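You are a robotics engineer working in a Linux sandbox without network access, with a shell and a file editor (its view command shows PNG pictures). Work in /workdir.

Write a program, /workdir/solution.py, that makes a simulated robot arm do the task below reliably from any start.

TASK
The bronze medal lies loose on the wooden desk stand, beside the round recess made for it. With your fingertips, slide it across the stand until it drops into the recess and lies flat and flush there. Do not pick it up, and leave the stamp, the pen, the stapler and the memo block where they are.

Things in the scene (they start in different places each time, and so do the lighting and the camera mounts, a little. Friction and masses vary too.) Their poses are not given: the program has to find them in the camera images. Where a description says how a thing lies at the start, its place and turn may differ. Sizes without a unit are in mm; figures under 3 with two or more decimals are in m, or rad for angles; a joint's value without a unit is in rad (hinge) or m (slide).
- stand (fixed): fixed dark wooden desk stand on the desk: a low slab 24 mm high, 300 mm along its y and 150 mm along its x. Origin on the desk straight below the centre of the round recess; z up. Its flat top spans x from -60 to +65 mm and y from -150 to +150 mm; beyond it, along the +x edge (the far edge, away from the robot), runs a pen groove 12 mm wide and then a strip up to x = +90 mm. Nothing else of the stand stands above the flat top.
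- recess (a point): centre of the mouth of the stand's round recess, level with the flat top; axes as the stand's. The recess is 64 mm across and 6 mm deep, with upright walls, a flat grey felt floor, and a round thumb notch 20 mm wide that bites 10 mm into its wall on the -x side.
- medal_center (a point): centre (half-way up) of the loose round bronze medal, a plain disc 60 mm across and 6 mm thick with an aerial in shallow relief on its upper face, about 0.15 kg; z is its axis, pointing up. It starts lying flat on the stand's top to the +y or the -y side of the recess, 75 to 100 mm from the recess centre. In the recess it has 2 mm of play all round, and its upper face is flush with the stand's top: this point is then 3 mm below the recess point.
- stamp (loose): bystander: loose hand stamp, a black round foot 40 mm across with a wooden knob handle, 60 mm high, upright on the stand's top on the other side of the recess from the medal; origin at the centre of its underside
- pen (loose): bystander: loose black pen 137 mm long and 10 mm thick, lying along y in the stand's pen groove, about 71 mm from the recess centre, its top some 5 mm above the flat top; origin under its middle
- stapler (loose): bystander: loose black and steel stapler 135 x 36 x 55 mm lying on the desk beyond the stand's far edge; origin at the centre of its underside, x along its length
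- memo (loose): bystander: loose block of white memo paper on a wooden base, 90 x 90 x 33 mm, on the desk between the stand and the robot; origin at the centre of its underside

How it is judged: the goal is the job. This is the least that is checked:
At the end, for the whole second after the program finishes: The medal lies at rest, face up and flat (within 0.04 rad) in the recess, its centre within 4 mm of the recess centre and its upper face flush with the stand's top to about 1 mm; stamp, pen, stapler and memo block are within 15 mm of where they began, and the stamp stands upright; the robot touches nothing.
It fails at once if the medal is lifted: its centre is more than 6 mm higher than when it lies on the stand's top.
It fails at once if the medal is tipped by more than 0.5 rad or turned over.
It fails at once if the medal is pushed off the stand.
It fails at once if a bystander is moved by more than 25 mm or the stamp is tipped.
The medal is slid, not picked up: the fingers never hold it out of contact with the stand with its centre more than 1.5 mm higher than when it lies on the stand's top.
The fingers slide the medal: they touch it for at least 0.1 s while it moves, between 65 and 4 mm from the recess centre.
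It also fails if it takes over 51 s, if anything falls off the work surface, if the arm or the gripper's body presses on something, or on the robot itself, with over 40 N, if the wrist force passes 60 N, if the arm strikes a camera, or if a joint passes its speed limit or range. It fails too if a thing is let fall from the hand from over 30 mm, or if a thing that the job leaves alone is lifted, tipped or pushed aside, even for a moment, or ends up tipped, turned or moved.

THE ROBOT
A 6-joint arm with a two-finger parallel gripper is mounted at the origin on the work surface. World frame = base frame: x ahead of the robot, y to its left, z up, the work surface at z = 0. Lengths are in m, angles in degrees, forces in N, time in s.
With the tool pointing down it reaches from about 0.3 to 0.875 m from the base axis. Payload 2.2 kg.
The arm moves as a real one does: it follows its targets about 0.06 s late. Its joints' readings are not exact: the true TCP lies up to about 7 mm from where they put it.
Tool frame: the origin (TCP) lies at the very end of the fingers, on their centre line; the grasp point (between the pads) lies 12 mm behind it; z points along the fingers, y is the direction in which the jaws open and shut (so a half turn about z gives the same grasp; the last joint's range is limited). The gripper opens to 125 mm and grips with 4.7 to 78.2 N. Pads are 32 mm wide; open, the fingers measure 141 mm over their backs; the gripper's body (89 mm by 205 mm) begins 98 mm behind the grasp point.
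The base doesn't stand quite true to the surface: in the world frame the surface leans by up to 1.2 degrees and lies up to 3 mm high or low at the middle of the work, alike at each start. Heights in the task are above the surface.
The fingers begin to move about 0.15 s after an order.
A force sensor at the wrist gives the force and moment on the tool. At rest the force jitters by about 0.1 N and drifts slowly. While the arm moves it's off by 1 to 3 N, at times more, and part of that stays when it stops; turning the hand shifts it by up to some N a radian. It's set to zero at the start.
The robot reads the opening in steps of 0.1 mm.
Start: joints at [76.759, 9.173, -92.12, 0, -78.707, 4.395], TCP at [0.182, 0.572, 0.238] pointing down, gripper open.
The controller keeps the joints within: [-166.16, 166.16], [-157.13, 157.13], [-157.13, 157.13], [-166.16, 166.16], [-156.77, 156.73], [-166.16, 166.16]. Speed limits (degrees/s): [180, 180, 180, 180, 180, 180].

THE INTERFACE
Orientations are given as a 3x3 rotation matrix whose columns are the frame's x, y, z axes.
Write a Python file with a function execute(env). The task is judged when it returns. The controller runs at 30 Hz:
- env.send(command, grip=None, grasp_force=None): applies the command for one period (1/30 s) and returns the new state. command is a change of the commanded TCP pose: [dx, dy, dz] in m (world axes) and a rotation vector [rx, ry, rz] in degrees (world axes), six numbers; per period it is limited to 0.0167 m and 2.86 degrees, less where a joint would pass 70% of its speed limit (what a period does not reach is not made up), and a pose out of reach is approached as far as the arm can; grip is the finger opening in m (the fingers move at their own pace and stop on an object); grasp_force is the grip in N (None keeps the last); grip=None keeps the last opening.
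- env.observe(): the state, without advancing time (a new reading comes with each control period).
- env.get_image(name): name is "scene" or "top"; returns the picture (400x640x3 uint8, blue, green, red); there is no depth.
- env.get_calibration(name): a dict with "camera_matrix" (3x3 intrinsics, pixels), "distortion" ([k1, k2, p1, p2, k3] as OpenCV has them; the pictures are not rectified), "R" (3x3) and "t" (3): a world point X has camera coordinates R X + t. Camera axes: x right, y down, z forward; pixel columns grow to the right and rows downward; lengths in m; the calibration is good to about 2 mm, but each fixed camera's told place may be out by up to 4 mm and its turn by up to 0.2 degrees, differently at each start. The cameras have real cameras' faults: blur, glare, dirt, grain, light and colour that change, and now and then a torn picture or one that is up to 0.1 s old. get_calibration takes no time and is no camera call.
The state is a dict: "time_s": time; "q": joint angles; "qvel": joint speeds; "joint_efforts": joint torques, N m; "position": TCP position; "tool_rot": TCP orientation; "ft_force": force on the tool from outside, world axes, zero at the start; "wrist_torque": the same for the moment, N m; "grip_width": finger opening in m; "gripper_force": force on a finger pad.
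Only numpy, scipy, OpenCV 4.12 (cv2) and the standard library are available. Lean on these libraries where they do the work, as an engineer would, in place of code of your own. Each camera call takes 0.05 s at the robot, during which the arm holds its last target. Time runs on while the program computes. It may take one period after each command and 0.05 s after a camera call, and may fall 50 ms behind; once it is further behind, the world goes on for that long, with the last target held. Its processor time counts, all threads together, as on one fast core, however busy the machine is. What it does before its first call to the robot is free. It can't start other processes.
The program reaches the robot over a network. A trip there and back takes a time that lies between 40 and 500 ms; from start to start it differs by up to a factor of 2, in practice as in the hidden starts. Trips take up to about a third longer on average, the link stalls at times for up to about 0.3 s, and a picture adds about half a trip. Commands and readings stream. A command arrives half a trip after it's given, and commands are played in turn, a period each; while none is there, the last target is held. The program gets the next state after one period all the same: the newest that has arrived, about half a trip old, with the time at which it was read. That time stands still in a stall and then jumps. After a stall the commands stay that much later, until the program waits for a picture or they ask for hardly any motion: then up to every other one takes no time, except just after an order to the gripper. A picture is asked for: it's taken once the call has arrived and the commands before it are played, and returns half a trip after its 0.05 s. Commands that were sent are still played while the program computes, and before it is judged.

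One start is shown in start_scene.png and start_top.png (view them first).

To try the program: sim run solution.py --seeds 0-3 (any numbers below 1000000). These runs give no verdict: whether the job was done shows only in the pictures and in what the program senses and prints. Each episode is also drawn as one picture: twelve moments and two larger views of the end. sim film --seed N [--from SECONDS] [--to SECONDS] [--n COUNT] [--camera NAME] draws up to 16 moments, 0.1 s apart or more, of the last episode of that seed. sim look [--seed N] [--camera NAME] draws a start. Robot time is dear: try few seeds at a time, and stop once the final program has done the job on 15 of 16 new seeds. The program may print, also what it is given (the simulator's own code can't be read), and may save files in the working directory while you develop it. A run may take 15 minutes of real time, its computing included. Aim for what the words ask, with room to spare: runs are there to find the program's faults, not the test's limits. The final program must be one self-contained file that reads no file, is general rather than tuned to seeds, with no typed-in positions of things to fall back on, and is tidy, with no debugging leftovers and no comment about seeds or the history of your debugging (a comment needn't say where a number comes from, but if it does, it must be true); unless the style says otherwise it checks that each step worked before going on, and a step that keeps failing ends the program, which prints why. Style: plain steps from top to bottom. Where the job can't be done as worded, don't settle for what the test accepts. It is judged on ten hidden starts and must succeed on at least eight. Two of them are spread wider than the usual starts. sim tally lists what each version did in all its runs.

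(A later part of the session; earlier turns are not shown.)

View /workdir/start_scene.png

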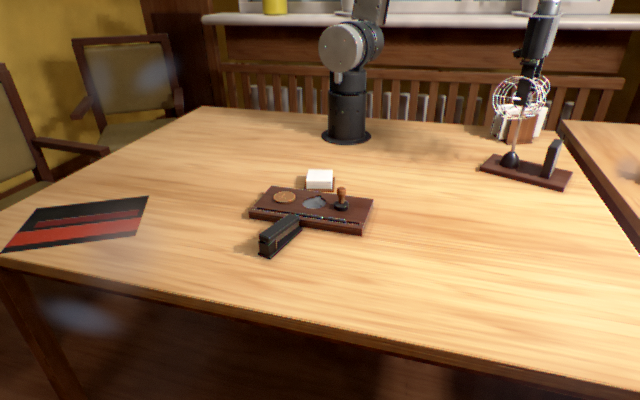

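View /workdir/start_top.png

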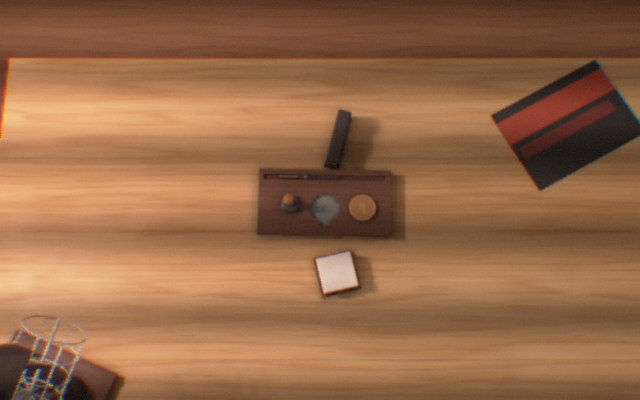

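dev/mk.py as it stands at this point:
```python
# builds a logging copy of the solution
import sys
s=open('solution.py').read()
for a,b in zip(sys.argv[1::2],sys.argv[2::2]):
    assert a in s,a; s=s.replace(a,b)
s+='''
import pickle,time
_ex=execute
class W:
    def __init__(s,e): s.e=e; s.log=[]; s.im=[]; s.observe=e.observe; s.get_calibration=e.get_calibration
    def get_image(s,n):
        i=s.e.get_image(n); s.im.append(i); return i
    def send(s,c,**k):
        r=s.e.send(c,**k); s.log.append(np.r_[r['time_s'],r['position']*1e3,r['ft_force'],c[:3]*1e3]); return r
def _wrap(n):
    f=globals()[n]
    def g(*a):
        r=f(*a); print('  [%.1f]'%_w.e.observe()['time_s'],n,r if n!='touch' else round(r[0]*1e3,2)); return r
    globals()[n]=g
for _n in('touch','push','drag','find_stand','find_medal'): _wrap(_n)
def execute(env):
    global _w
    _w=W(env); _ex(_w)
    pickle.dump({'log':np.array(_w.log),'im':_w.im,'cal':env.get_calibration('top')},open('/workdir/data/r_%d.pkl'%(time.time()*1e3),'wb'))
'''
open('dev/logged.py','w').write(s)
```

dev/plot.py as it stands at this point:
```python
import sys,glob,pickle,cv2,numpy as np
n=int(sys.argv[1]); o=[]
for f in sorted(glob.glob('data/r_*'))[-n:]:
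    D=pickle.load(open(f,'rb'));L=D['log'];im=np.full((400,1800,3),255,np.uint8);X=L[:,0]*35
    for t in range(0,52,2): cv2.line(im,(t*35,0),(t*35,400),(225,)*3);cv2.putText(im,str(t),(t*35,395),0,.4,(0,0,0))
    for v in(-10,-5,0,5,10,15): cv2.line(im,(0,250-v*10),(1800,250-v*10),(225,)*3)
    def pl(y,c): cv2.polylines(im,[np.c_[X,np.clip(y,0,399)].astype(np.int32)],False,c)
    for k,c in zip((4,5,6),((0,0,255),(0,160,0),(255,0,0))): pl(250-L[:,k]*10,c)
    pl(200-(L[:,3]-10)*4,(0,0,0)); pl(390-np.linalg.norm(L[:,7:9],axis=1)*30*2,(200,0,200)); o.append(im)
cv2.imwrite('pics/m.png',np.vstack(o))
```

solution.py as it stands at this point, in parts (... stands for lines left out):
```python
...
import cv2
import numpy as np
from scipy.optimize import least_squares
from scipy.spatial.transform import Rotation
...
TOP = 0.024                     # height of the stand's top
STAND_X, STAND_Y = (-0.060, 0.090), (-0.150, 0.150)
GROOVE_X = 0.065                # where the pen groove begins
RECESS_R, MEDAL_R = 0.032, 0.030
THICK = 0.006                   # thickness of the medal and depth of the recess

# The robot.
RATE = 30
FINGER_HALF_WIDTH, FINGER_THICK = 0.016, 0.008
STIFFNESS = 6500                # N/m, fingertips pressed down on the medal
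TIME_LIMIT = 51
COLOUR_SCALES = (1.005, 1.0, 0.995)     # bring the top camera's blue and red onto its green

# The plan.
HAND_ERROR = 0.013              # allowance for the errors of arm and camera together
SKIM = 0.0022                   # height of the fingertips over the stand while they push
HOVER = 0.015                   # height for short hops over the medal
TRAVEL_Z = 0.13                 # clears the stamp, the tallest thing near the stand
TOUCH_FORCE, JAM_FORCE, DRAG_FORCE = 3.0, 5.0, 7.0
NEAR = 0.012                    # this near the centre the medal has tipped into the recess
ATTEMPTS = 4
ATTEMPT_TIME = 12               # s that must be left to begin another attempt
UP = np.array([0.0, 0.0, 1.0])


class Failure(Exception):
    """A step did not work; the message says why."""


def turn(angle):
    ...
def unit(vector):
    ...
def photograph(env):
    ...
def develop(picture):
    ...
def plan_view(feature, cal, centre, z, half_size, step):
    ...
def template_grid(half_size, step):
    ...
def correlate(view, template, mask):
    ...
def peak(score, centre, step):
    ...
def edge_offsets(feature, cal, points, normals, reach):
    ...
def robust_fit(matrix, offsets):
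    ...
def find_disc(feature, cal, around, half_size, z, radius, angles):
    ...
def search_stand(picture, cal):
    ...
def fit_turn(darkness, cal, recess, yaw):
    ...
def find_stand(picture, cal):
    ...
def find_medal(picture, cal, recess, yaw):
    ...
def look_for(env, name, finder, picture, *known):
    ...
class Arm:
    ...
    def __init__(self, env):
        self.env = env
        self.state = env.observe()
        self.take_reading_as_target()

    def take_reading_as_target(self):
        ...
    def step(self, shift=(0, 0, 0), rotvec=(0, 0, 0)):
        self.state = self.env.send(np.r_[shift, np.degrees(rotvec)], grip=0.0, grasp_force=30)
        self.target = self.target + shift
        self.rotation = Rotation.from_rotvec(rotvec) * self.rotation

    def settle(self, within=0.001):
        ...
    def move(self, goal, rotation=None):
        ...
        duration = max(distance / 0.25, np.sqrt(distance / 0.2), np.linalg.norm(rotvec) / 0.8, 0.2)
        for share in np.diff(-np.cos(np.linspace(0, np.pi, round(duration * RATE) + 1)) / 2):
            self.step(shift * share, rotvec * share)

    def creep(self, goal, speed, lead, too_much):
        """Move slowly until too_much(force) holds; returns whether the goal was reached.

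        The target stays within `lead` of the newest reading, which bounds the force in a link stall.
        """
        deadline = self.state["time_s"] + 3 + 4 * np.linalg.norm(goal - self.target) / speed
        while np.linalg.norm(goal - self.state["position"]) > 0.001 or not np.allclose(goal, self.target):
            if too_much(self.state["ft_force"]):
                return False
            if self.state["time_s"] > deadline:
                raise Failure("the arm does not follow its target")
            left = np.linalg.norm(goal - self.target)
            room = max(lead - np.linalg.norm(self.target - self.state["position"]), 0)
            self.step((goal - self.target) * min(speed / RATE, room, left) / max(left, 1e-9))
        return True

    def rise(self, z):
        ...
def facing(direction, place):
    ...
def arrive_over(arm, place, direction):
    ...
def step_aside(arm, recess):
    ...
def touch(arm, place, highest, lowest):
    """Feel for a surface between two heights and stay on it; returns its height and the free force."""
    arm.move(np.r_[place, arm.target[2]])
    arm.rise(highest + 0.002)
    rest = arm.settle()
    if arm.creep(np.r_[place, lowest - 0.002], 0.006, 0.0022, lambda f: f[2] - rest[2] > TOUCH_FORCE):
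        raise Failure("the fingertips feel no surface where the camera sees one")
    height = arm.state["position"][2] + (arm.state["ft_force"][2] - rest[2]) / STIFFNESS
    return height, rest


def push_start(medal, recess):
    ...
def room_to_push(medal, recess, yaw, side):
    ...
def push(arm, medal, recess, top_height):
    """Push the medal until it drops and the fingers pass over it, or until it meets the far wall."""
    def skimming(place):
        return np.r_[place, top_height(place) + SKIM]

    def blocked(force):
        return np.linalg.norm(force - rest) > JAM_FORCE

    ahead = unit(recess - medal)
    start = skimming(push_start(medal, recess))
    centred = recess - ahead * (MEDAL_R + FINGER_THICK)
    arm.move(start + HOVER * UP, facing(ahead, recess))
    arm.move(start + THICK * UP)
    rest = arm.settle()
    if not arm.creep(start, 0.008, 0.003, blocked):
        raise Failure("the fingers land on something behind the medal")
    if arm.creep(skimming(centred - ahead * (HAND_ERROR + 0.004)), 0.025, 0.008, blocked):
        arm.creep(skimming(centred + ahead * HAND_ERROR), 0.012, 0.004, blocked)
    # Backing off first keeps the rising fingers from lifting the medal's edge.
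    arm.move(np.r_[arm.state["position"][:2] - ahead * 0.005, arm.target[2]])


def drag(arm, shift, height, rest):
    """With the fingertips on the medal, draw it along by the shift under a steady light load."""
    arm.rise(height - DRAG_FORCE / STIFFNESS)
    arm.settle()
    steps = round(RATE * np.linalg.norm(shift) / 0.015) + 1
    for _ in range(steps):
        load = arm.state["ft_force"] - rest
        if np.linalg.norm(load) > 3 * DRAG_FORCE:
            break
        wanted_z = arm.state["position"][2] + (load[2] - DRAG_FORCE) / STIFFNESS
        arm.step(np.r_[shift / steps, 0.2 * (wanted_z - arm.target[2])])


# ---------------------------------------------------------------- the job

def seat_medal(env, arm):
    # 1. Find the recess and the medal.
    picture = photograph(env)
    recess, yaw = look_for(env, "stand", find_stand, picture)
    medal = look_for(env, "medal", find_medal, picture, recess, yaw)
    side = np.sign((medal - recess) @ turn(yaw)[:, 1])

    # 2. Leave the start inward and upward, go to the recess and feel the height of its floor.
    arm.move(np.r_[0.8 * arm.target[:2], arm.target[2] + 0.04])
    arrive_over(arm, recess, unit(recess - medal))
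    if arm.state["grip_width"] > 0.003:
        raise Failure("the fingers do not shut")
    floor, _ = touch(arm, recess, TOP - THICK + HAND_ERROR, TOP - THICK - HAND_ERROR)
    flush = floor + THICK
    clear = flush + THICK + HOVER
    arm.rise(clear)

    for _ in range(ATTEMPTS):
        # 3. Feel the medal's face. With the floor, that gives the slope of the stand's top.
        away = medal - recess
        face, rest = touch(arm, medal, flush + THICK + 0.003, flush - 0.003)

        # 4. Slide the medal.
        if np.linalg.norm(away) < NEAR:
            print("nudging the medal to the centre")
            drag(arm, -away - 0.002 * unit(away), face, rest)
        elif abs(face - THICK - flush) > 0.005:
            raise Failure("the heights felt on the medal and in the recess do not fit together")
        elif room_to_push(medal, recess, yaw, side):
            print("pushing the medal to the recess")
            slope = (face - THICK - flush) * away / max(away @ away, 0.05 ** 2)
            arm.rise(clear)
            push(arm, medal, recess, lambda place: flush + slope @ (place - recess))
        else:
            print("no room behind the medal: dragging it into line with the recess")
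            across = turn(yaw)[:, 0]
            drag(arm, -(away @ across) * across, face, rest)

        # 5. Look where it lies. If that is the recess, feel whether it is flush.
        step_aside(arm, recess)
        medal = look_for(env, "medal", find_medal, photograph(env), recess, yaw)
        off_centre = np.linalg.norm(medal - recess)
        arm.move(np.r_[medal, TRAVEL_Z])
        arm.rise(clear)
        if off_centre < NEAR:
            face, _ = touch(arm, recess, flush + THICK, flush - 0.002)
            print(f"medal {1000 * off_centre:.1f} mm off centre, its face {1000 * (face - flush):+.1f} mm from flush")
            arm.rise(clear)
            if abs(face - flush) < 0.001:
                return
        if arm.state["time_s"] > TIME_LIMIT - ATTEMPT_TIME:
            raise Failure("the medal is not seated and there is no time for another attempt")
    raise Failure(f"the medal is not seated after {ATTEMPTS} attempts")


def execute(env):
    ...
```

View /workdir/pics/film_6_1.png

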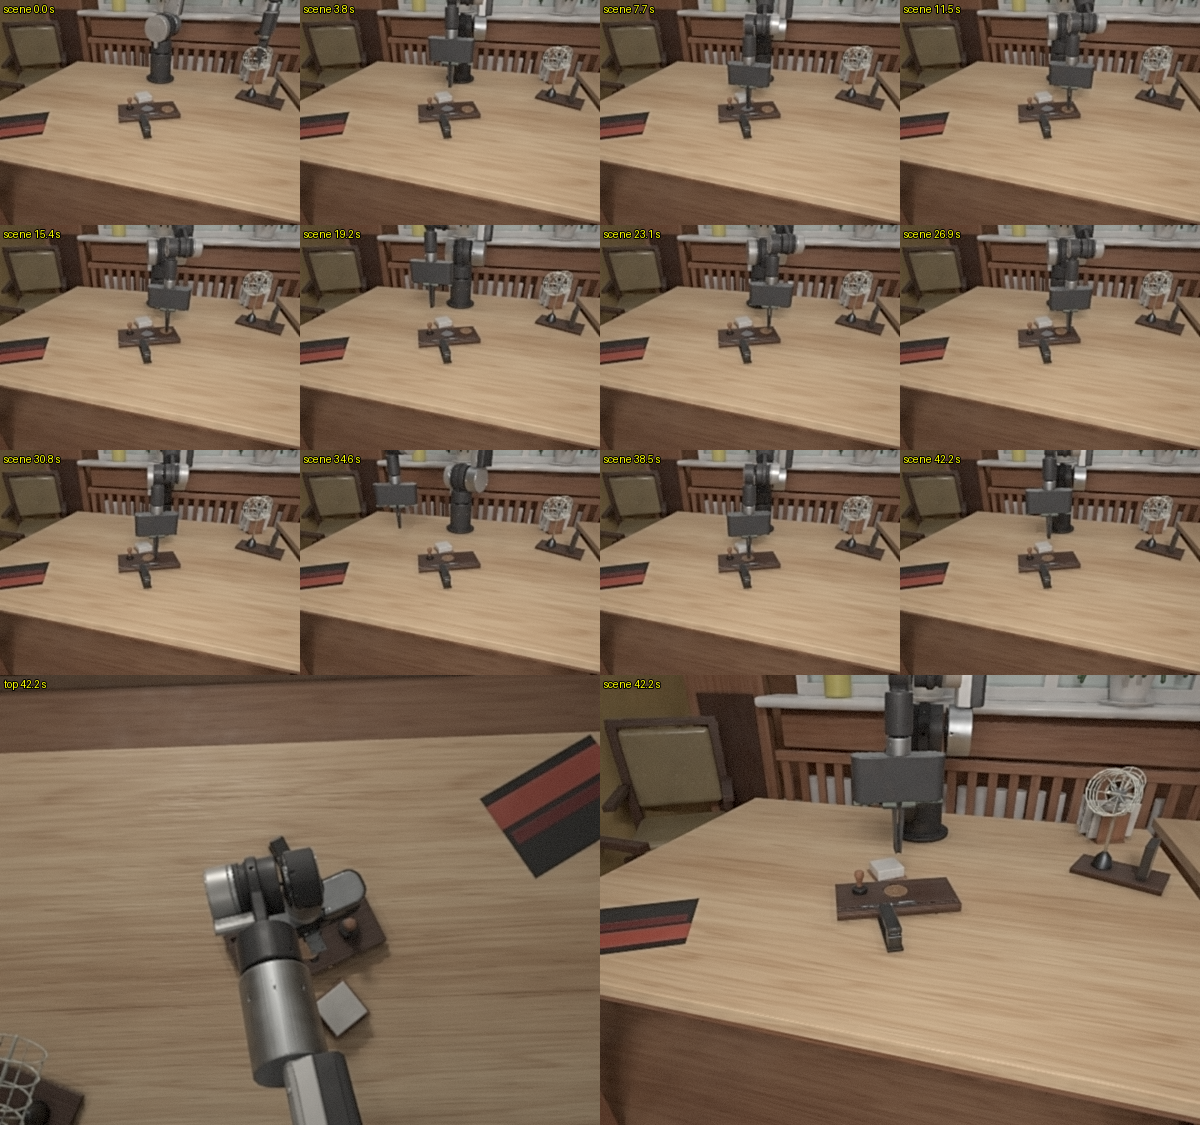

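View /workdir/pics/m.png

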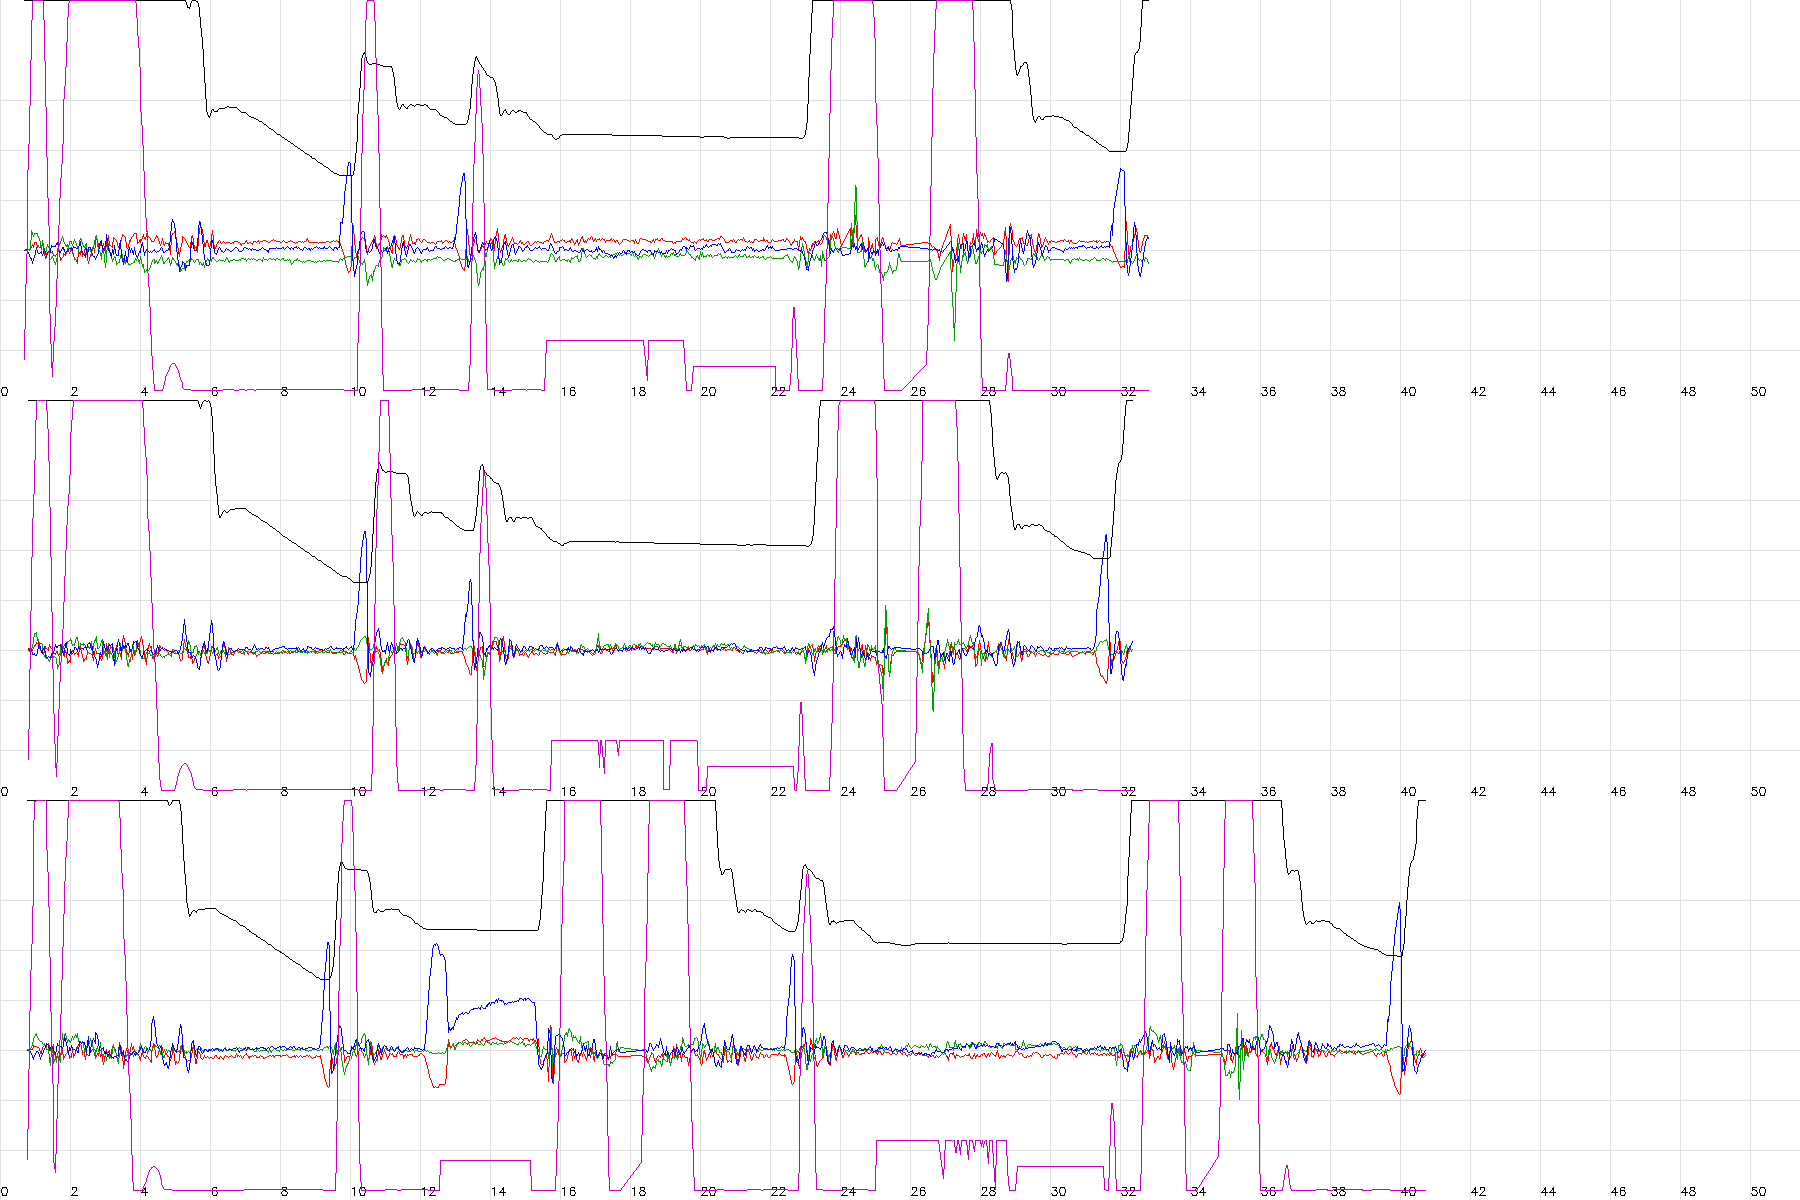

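```bash
cd /workdir; python3 - <<'E'
s=open('solution.py').read()
def rep(a,b):
    global s
    assert a in s,a; s=s.replace(a,b)
rep("TIME_LIMIT = 51\n","")
rep("ATTEMPTS = 4\nATTEMPT_TIME = 12               # s that must be left to begin another attempt\n",
    "SLIDES = 4                      # at most so many pushes and drags\nDEADLINE = 48                   # s, leaves time to withdraw the hand\n")
rep("        self.env = env\n","        self.env = env\n        self.deadline = DEADLINE\n")
rep("        self.state = self.env.send(","        if self.state[\"time_s\"] > self.deadline:\n            raise Failure(\"time ran out before the medal was felt to be flush\")\n        self.state = self.env.send(")
rep("deadline = self.state[\"time_s\"] + 3","overdue = self.state[\"time_s\"] + 3")
rep("> deadline:","> overdue:")
rep('''    start = skimming(push_start(medal, recess))
''','')
rep('''    arm.move(start + HOVER * UP, facing(ahead, recess))
    arm.move(start + THICK * UP)
    rest = arm.settle()
    if not arm.creep(start, 0.008, 0.003, blocked):
        raise Failure("the fingers land on something behind the medal")
''','''    for further_back in (0, 0.008):
        start = skimming(push_start(medal, recess) - ahead * further_back)
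        arm.move(start + HOVER * UP, facing(ahead, recess))
        arm.move(start + THICK * UP)
        rest = arm.settle()
        if arm.creep(start, 0.008, 0.003, blocked):
            break
        arm.rise(start[2] + HOVER)
    else:
        raise Failure("the fingers keep landing on something behind the medal")
''')
rep("0.025, 0.008, blocked","0.030, 0.009, blocked")
rep("0.012, 0.004, blocked","0.014, 0.004, blocked")
rep("np.linalg.norm(shift) / 0.015","np.linalg.norm(shift) / 0.02")
a=s.index("    # 2. Leave the start")
s=s[:a]+'''    # 2. Leave the start inward and upward, and feel the height of the recess floor where it lies open.
    overhang = max(RECESS_R + MEDAL_R - np.linalg.norm(recess - medal), 0)
    open_floor = recess + unit(recess - medal) * overhang / 2
    arm.move(np.r_[0.8 * arm.target[:2], arm.target[2] + 0.04])
    arrive_over(arm, open_floor, unit(recess - medal))
    if arm.state["grip_width"] > 0.003:
        raise Failure("the fingers do not shut")
    floor, _ = touch(arm, open_floor, TOP - THICK + HAND_ERROR, TOP - THICK - HAND_ERROR)
    flush = floor + THICK
    clear = flush + THICK + HOVER

    for slides_done in range(SLIDES + 1):
        # 3. Feel the medal's face. The job is done if it is in the recess and flush.
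        arm.rise(clear)
        face, rest = touch(arm, medal, flush + THICK + 0.003, flush - 0.003)
        away = medal - recess
        off_centre = np.linalg.norm(away)
        print(f"medal {1000 * off_centre:.1f} mm off centre, its face {1000 * (face - flush):+.1f} mm from flush")
        if off_centre < NEAR and abs(face - flush) < 0.001:
            return
        if slides_done == SLIDES:
            raise Failure(f"the medal is not seated after {SLIDES} slides")

        # 4. Slide the medal.
        if off_centre < NEAR:
            print("it hangs on the rim: dragging it to the centre")
            drag(arm, -away - 0.002 * unit(away), face, rest)
        elif abs(face - THICK - flush) > 0.005:
            raise Failure("the heights felt on the medal and in the recess do not fit together")
        elif room_to_push(medal, recess, yaw, side):
            print("pushing it to the recess")
            slope = (face - THICK - flush) * away / max(off_centre, 0.05) ** 2
            arm.rise(clear)
            push(arm, medal, recess, lambda place: flush + slope @ (place - recess))
        elif off_centre < RECESS_R + NEAR:
            print("no room behind it: dragging it to the centre")
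            drag(arm, -away, face, rest)
        else:
            print("no room behind it: dragging it into line with the recess")
            across = turn(yaw)[:, 0]
            drag(arm, -(away @ across) * across, face, rest)

        # 5. Look where it lies now, and come back over it.
        step_aside(arm, recess)
        medal = look_for(env, "medal", find_medal, photograph(env), recess, yaw)
        arm.move(np.r_[medal, TRAVEL_Z])


def execute(env):
    arm = Arm(env)
    try:
        seat_medal(env, arm)
        print("done: the medal lies flush in the recess")
    except Failure as failure:
        print(f"stopped: {failure}")
    arm.deadline = np.inf
    arm.rise(max(arm.target[2], TRAVEL_Z))
'''
open('solution.py','w').write(s)
E
python3 dev/mk.py "push(arm, medal, recess, lambda" "push(arm, medal, recess + turn(yaw)[:,0]*0.007*(slides_done==0), lambda"; sim run dev/logged.py --seeds 3
python3 dev/mk.py "push(arm, medal, recess, lambda" "push(arm, medal, recess - turn(yaw)[:,0]*0.010*(slides_done==0), lambda"; sim run dev/logged.py --seeds 6
python3 dev/mk.py ; sim run dev/logged.py --seeds 34; python3 dev/plot.py 3
```

View /workdir/pics/m.png

```text
seed 3: ran (31.74 s, 0.21 s of it while the program computed)
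  peaks (forces smoothed over 0.04 s; joint_speed as a share of its limit): {'wrist_N': 8.65, 'joint_speed': 0.33}
  printed:
      [0.7] find_stand (array([ 0.57389889, -0.18484796]), np.float64(0.07257286561886139))
      [0.7] find_medal [ 0.56163776 -0.10458625]
      [10.1] touch 14.72
      [13.2] touch 27.08
    medal 81.2 mm off centre, its face +6.4 mm from flush
    pushing it to the recess
      [21.2] push None
      [24.3] find_medal [ 0.57614617 -0.18278788]
      [29.6] touch 20.7
    medal 3.0 mm off centre, its face -0.0 mm from flush
    done: the medal lies flush in the recess
seed 3 drawn, picture: /workdir/pics/film_7_3.png
1 run
seed 6: ran (33.33 s, 0.21 s of it while the program computed)
  peaks (forces smoothed over 0.04 s; joint_speed as a share of its limit): {'wrist_N': 8.81, 'joint_speed': 0.3}
  printed:
      [0.7] find_stand (array([ 0.65909066, -0.19342676]), np.float64(0.08025552191565581))
      [0.7] find_medal [ 0.65966347 -0.28268292]
      [10.6] touch 15.3
      [14.1] touch 26.36
    medal 89.3 mm off centre, its face +5.1 mm from flush
    pushing it to the recess
      [22.5] push None
      [25.6] find_medal [ 0.65665695 -0.19278667]
      [31.2] touch 21.14
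    medal 2.5 mm off centre, its face -0.2 mm from flush
    done: the medal lies flush in the recess
seed 6 drawn, picture: /workdir/pics/film_8_6.png
1 run
seed 34: ran (29.26 s, 0.22 s of it while the program computed)
  peaks (forces smoothed over 0.04 s; joint_speed as a share of its limit): {'wrist_N': 10.82, 'joint_speed': 0.3}
  printed:
      [0.7] find_stand (array([0.49715511, 0.03109566]), np.float64(0.13573642064749242))
      [0.7] find_medal [ 0.50955629 -0.0170253 ]
      [9.2] touch 15.86
      [12.2] touch 27.38
    medal 49.7 mm off centre, its face +5.5 mm from flush
    pushing it to the recess
      [19.2] push None
      [22.1] find_medal [0.49825493 0.02894404]
      [27.1] touch 21.58
    medal 2.4 mm off centre, its face -0.3 mm from flush
    done: the medal lies flush in the recess
seed 34 drawn, picture: /workdir/pics/film_9_34.png
1 run
```

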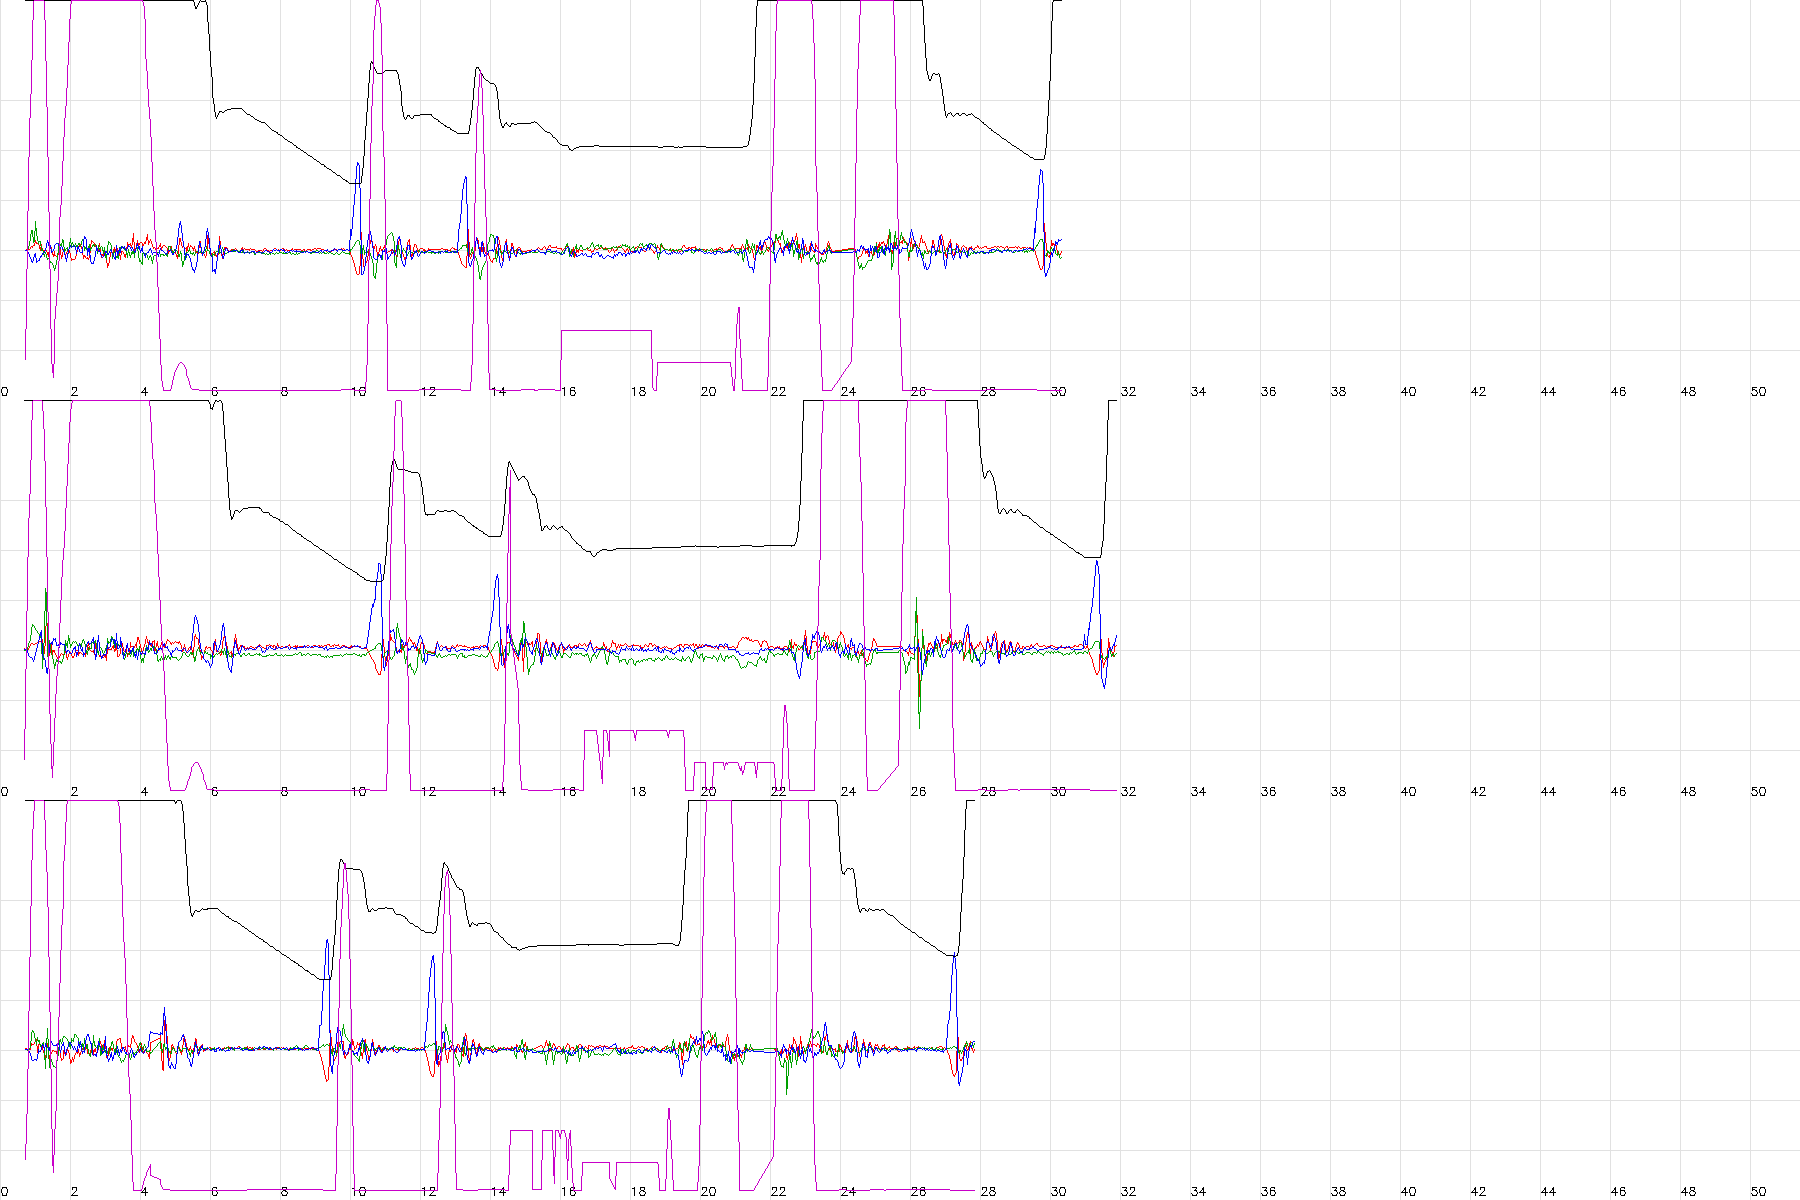

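```bash
cd /workdir; python3 dev/mk.py "centred + ahead * HAND_ERROR" "centred - ahead * 0.007"; sim run dev/logged.py --seeds 7-8; python3 dev/plot.py 2
```

View /workdir/pics/m.png

```text
seed 7: ran (37.73 s, 0.22 s of it while the program computed)
  peaks (forces smoothed over 0.04 s; joint_speed as a share of its limit): {'wrist_N': 9.88, 'joint_speed': 0.28}
  printed:
      [0.7] find_stand (array([0.55490909, 0.04059715]), np.float64(-0.24701449514830048))
      [0.7] find_medal [0.58159985 0.12378069]
      [9.2] touch 16.14
      [12.5] touch 28.78
    medal 87.4 mm off centre, its face +6.6 mm from flush
    pushing it to the recess
      [18.9] push None
      [22.2] find_medal [0.55630108 0.04511601]
      [26.8] touch 25.51
    medal 4.7 mm off centre, its face +3.4 mm from flush
    it hangs on the rim: dragging it to the centre
      [27.5] drag None
      [30.4] find_medal [0.5549704  0.04302863]
      [35.6] touch 22.16
    medal 2.4 mm off centre, its face +0.0 mm from flush
    done: the medal lies flush in the recess
seed 8: ran (30.74 s, 0.23 s of it while the program computed)
  peaks (forces smoothed over 0.04 s; joint_speed as a share of its limit): {'wrist_N': 10.59, 'joint_speed': 0.28}
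  printed:
      [0.6] find_stand (array([0.50482733, 0.15262796]), np.float64(0.25958864268000414))
      [0.6] find_medal [0.51894715 0.06763618]
      [8.7] touch 16.59
      [12.1] touch 28.1
    medal 86.2 mm off centre, its face +5.5 mm from flush
    pushing it to the recess
      [18.5] push None
      [21.3] find_medal [0.50805691 0.14234488]
      [25.4] touch 28.05
    medal 10.8 mm off centre, its face +5.5 mm from flush
    it hangs on the rim: dragging it to the centre
    stopped: the arm does not come to rest at its target
seed 7 drawn, picture: /workdir/pics/film_11_7.png
seed 8 drawn, picture: /workdir/pics/film_11_8.png
2 run
```

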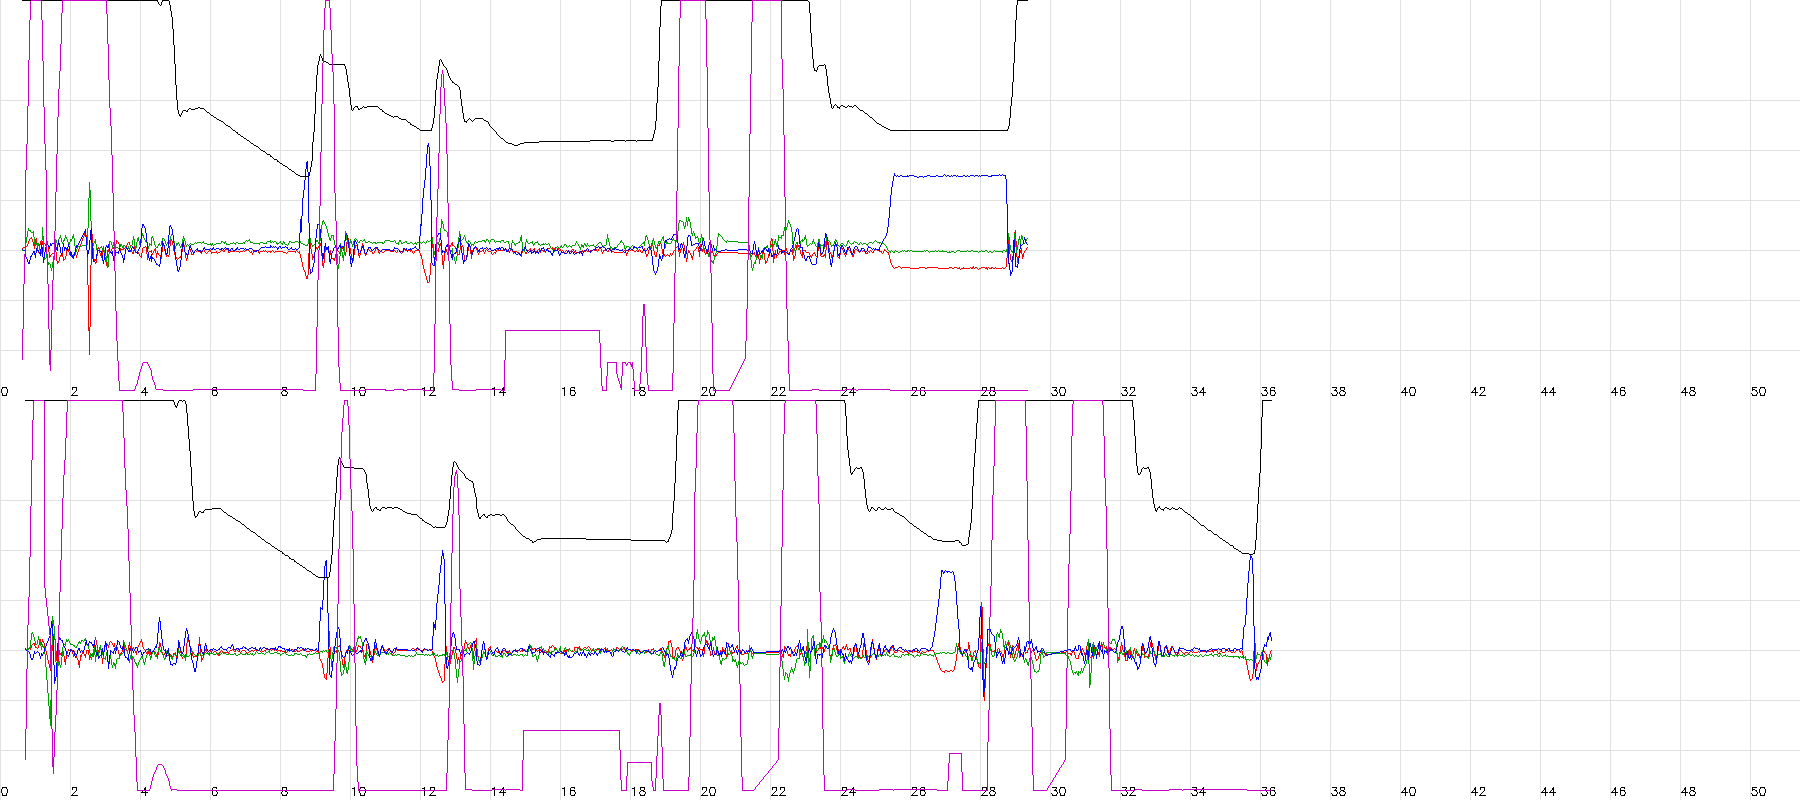

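```bash
cd /workdir; python3 - <<'E'
s=open('solution.py').read()
def rep(a,b):
    global s
    assert a in s,a; s=s.replace(a,b)
rep('''    height = arm.state["position"][2] + (arm.state["ft_force"][2] - rest[2]) / STIFFNESS
    return height, rest''','''    return arm.state["position"][2], rest''')
a=s.index("def drag"); b=s.index("# ---------------------------------------------------------------- the job")
s=s[:a]+'''def drag(arm, shift, rest):
    """With the fingertips on the medal, draw it along by the shift, the target kept just below its face."""
    arm.rise(arm.state["position"][2] - DRAG_DEPTH)
    arm.settle(within=DRAG_DEPTH + 0.001)
    steps = round(RATE * max(np.linalg.norm(shift) / 0.02, 0.8))
    for _ in range(steps):
        if np.linalg.norm(arm.state["ft_force"] - rest) > DRAG_LIMIT:
            break
        arm.step(np.r_[shift / steps, 0.3 * (arm.state["position"][2] - DRAG_DEPTH - arm.target[2])])


'''+s[b:]
rep(", face, rest)",", rest)")
rep("STIFFNESS = 6500                # N/m, fingertips pressed down on the medal\n","")
rep("TOUCH_FORCE, JAM_FORCE, DRAG_FORCE = 3.0, 5.0, 7.0\n","DRAG_DEPTH = 0.001              # the arm yields like a spring: this presses with about 6 N\nTOUCH_FORCE, JAM_FORCE, DRAG_LIMIT = 3.0, 5.0, 20.0\n")
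rep("SKIM = 0.0022 ","SKIM = 0.0025 ")
rep("bounds the force in a link stall","bounds the force however late that is")
open('solution.py','w').write(s)
E
python3 dev/mk.py "centred + ahead * HAND_ERROR" "centred - ahead * 0.007"; sim run dev/logged.py --seeds 8;python3 dev/mk.py; sim run dev/logged.py --seeds 18;  sim run dev/logged.py --seeds 29; python3 dev/plot.py 3
```

View /workdir/pics/m.png

```text
seed 8: ran (36.4 s, 0.23 s of it while the program computed)
  peaks (forces smoothed over 0.04 s; joint_speed as a share of its limit): {'wrist_N': 10.91, 'joint_speed': 0.28}
  printed:
      [0.6] find_stand (array([0.50482733, 0.15262796]), np.float64(0.25958864268000414))
      [0.6] find_medal [0.51894715 0.06763618]
      [8.7] touch 15.86
      [12.0] touch 27.4
    medal 86.2 mm off centre, its face +5.5 mm from flush
    pushing it to the recess
      [18.4] push None
      [21.3] find_medal [0.50774794 0.14222374]
      [25.3] touch 27.49
    medal 10.8 mm off centre, its face +5.6 mm from flush
    it hangs on the rim: dragging it to the centre
      [26.4] drag None
      [29.3] find_medal [0.50519582 0.15077646]
      [34.3] touch 21.83
    medal 1.9 mm off centre, its face -0.0 mm from flush
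    done: the medal lies flush in the recess
seed 8 drawn, picture: /workdir/pics/film_12_8.png
1 run
seed 18: ran (38.46 s, 0.26 s of it while the program computed)
  peaks (forces smoothed over 0.04 s; joint_speed as a share of its limit): {'wrist_N': 10.06, 'joint_speed': 0.29}
  printed:
      [0.6] find_stand (array([0.54844685, 0.08341305]), np.float64(-0.3758701093194869))
      [0.6] find_medal [ 0.54625423 -0.01527179]
      [8.9] touch 15.77
      [12.3] touch 27.07
    medal 98.7 mm off centre, its face +5.3 mm from flush
    no room behind it: dragging it into line with the recess
      [14.3] drag None
      [16.9] find_medal [ 0.5155039  -0.00306462]
      [20.9] touch 26.91
    medal 92.5 mm off centre, its face +5.1 mm from flush
    pushing it to the recess
      [28.7] push None
      [31.4] find_medal [0.54879303 0.08214899]
      [36.4] touch 21.73
    medal 1.3 mm off centre, its face -0.0 mm from flush
    done: the medal lies flush in the recess
seed 18 drawn, picture: /workdir/pics/film_13_18.png
1 run
seed 29: ran (39.23 s, 0.23 s of it while the program computed)
  peaks (forces smoothed over 0.04 s; joint_speed as a share of its limit): {'wrist_N': 13.4, 'joint_speed': 0.32}
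  printed:
      [0.7] find_stand (array([ 0.53126372, -0.06289698]), np.float64(-0.21050541262982123))
      [0.7] find_medal [0.53007704 0.02226662]
      [9.7] touch 14.67
      [12.7] touch 27.19
    medal 85.2 mm off centre, its face +6.5 mm from flush
    no room behind it: dragging it into line with the recess
      [14.0] drag None
      [17.2] find_medal [0.54785696 0.01829455]
      [21.5] touch 27.31
    medal 82.9 mm off centre, its face +6.6 mm from flush
    pushing it to the recess
      [29.0] push None
      [32.1] find_medal [ 0.53090256 -0.059216  ]
      [37.1] touch 20.69
    medal 3.7 mm off centre, its face +0.0 mm from flush
    done: the medal lies flush in the recess
seed 29 drawn, picture: /workdir/pics/film_14_29.png
1 run
```

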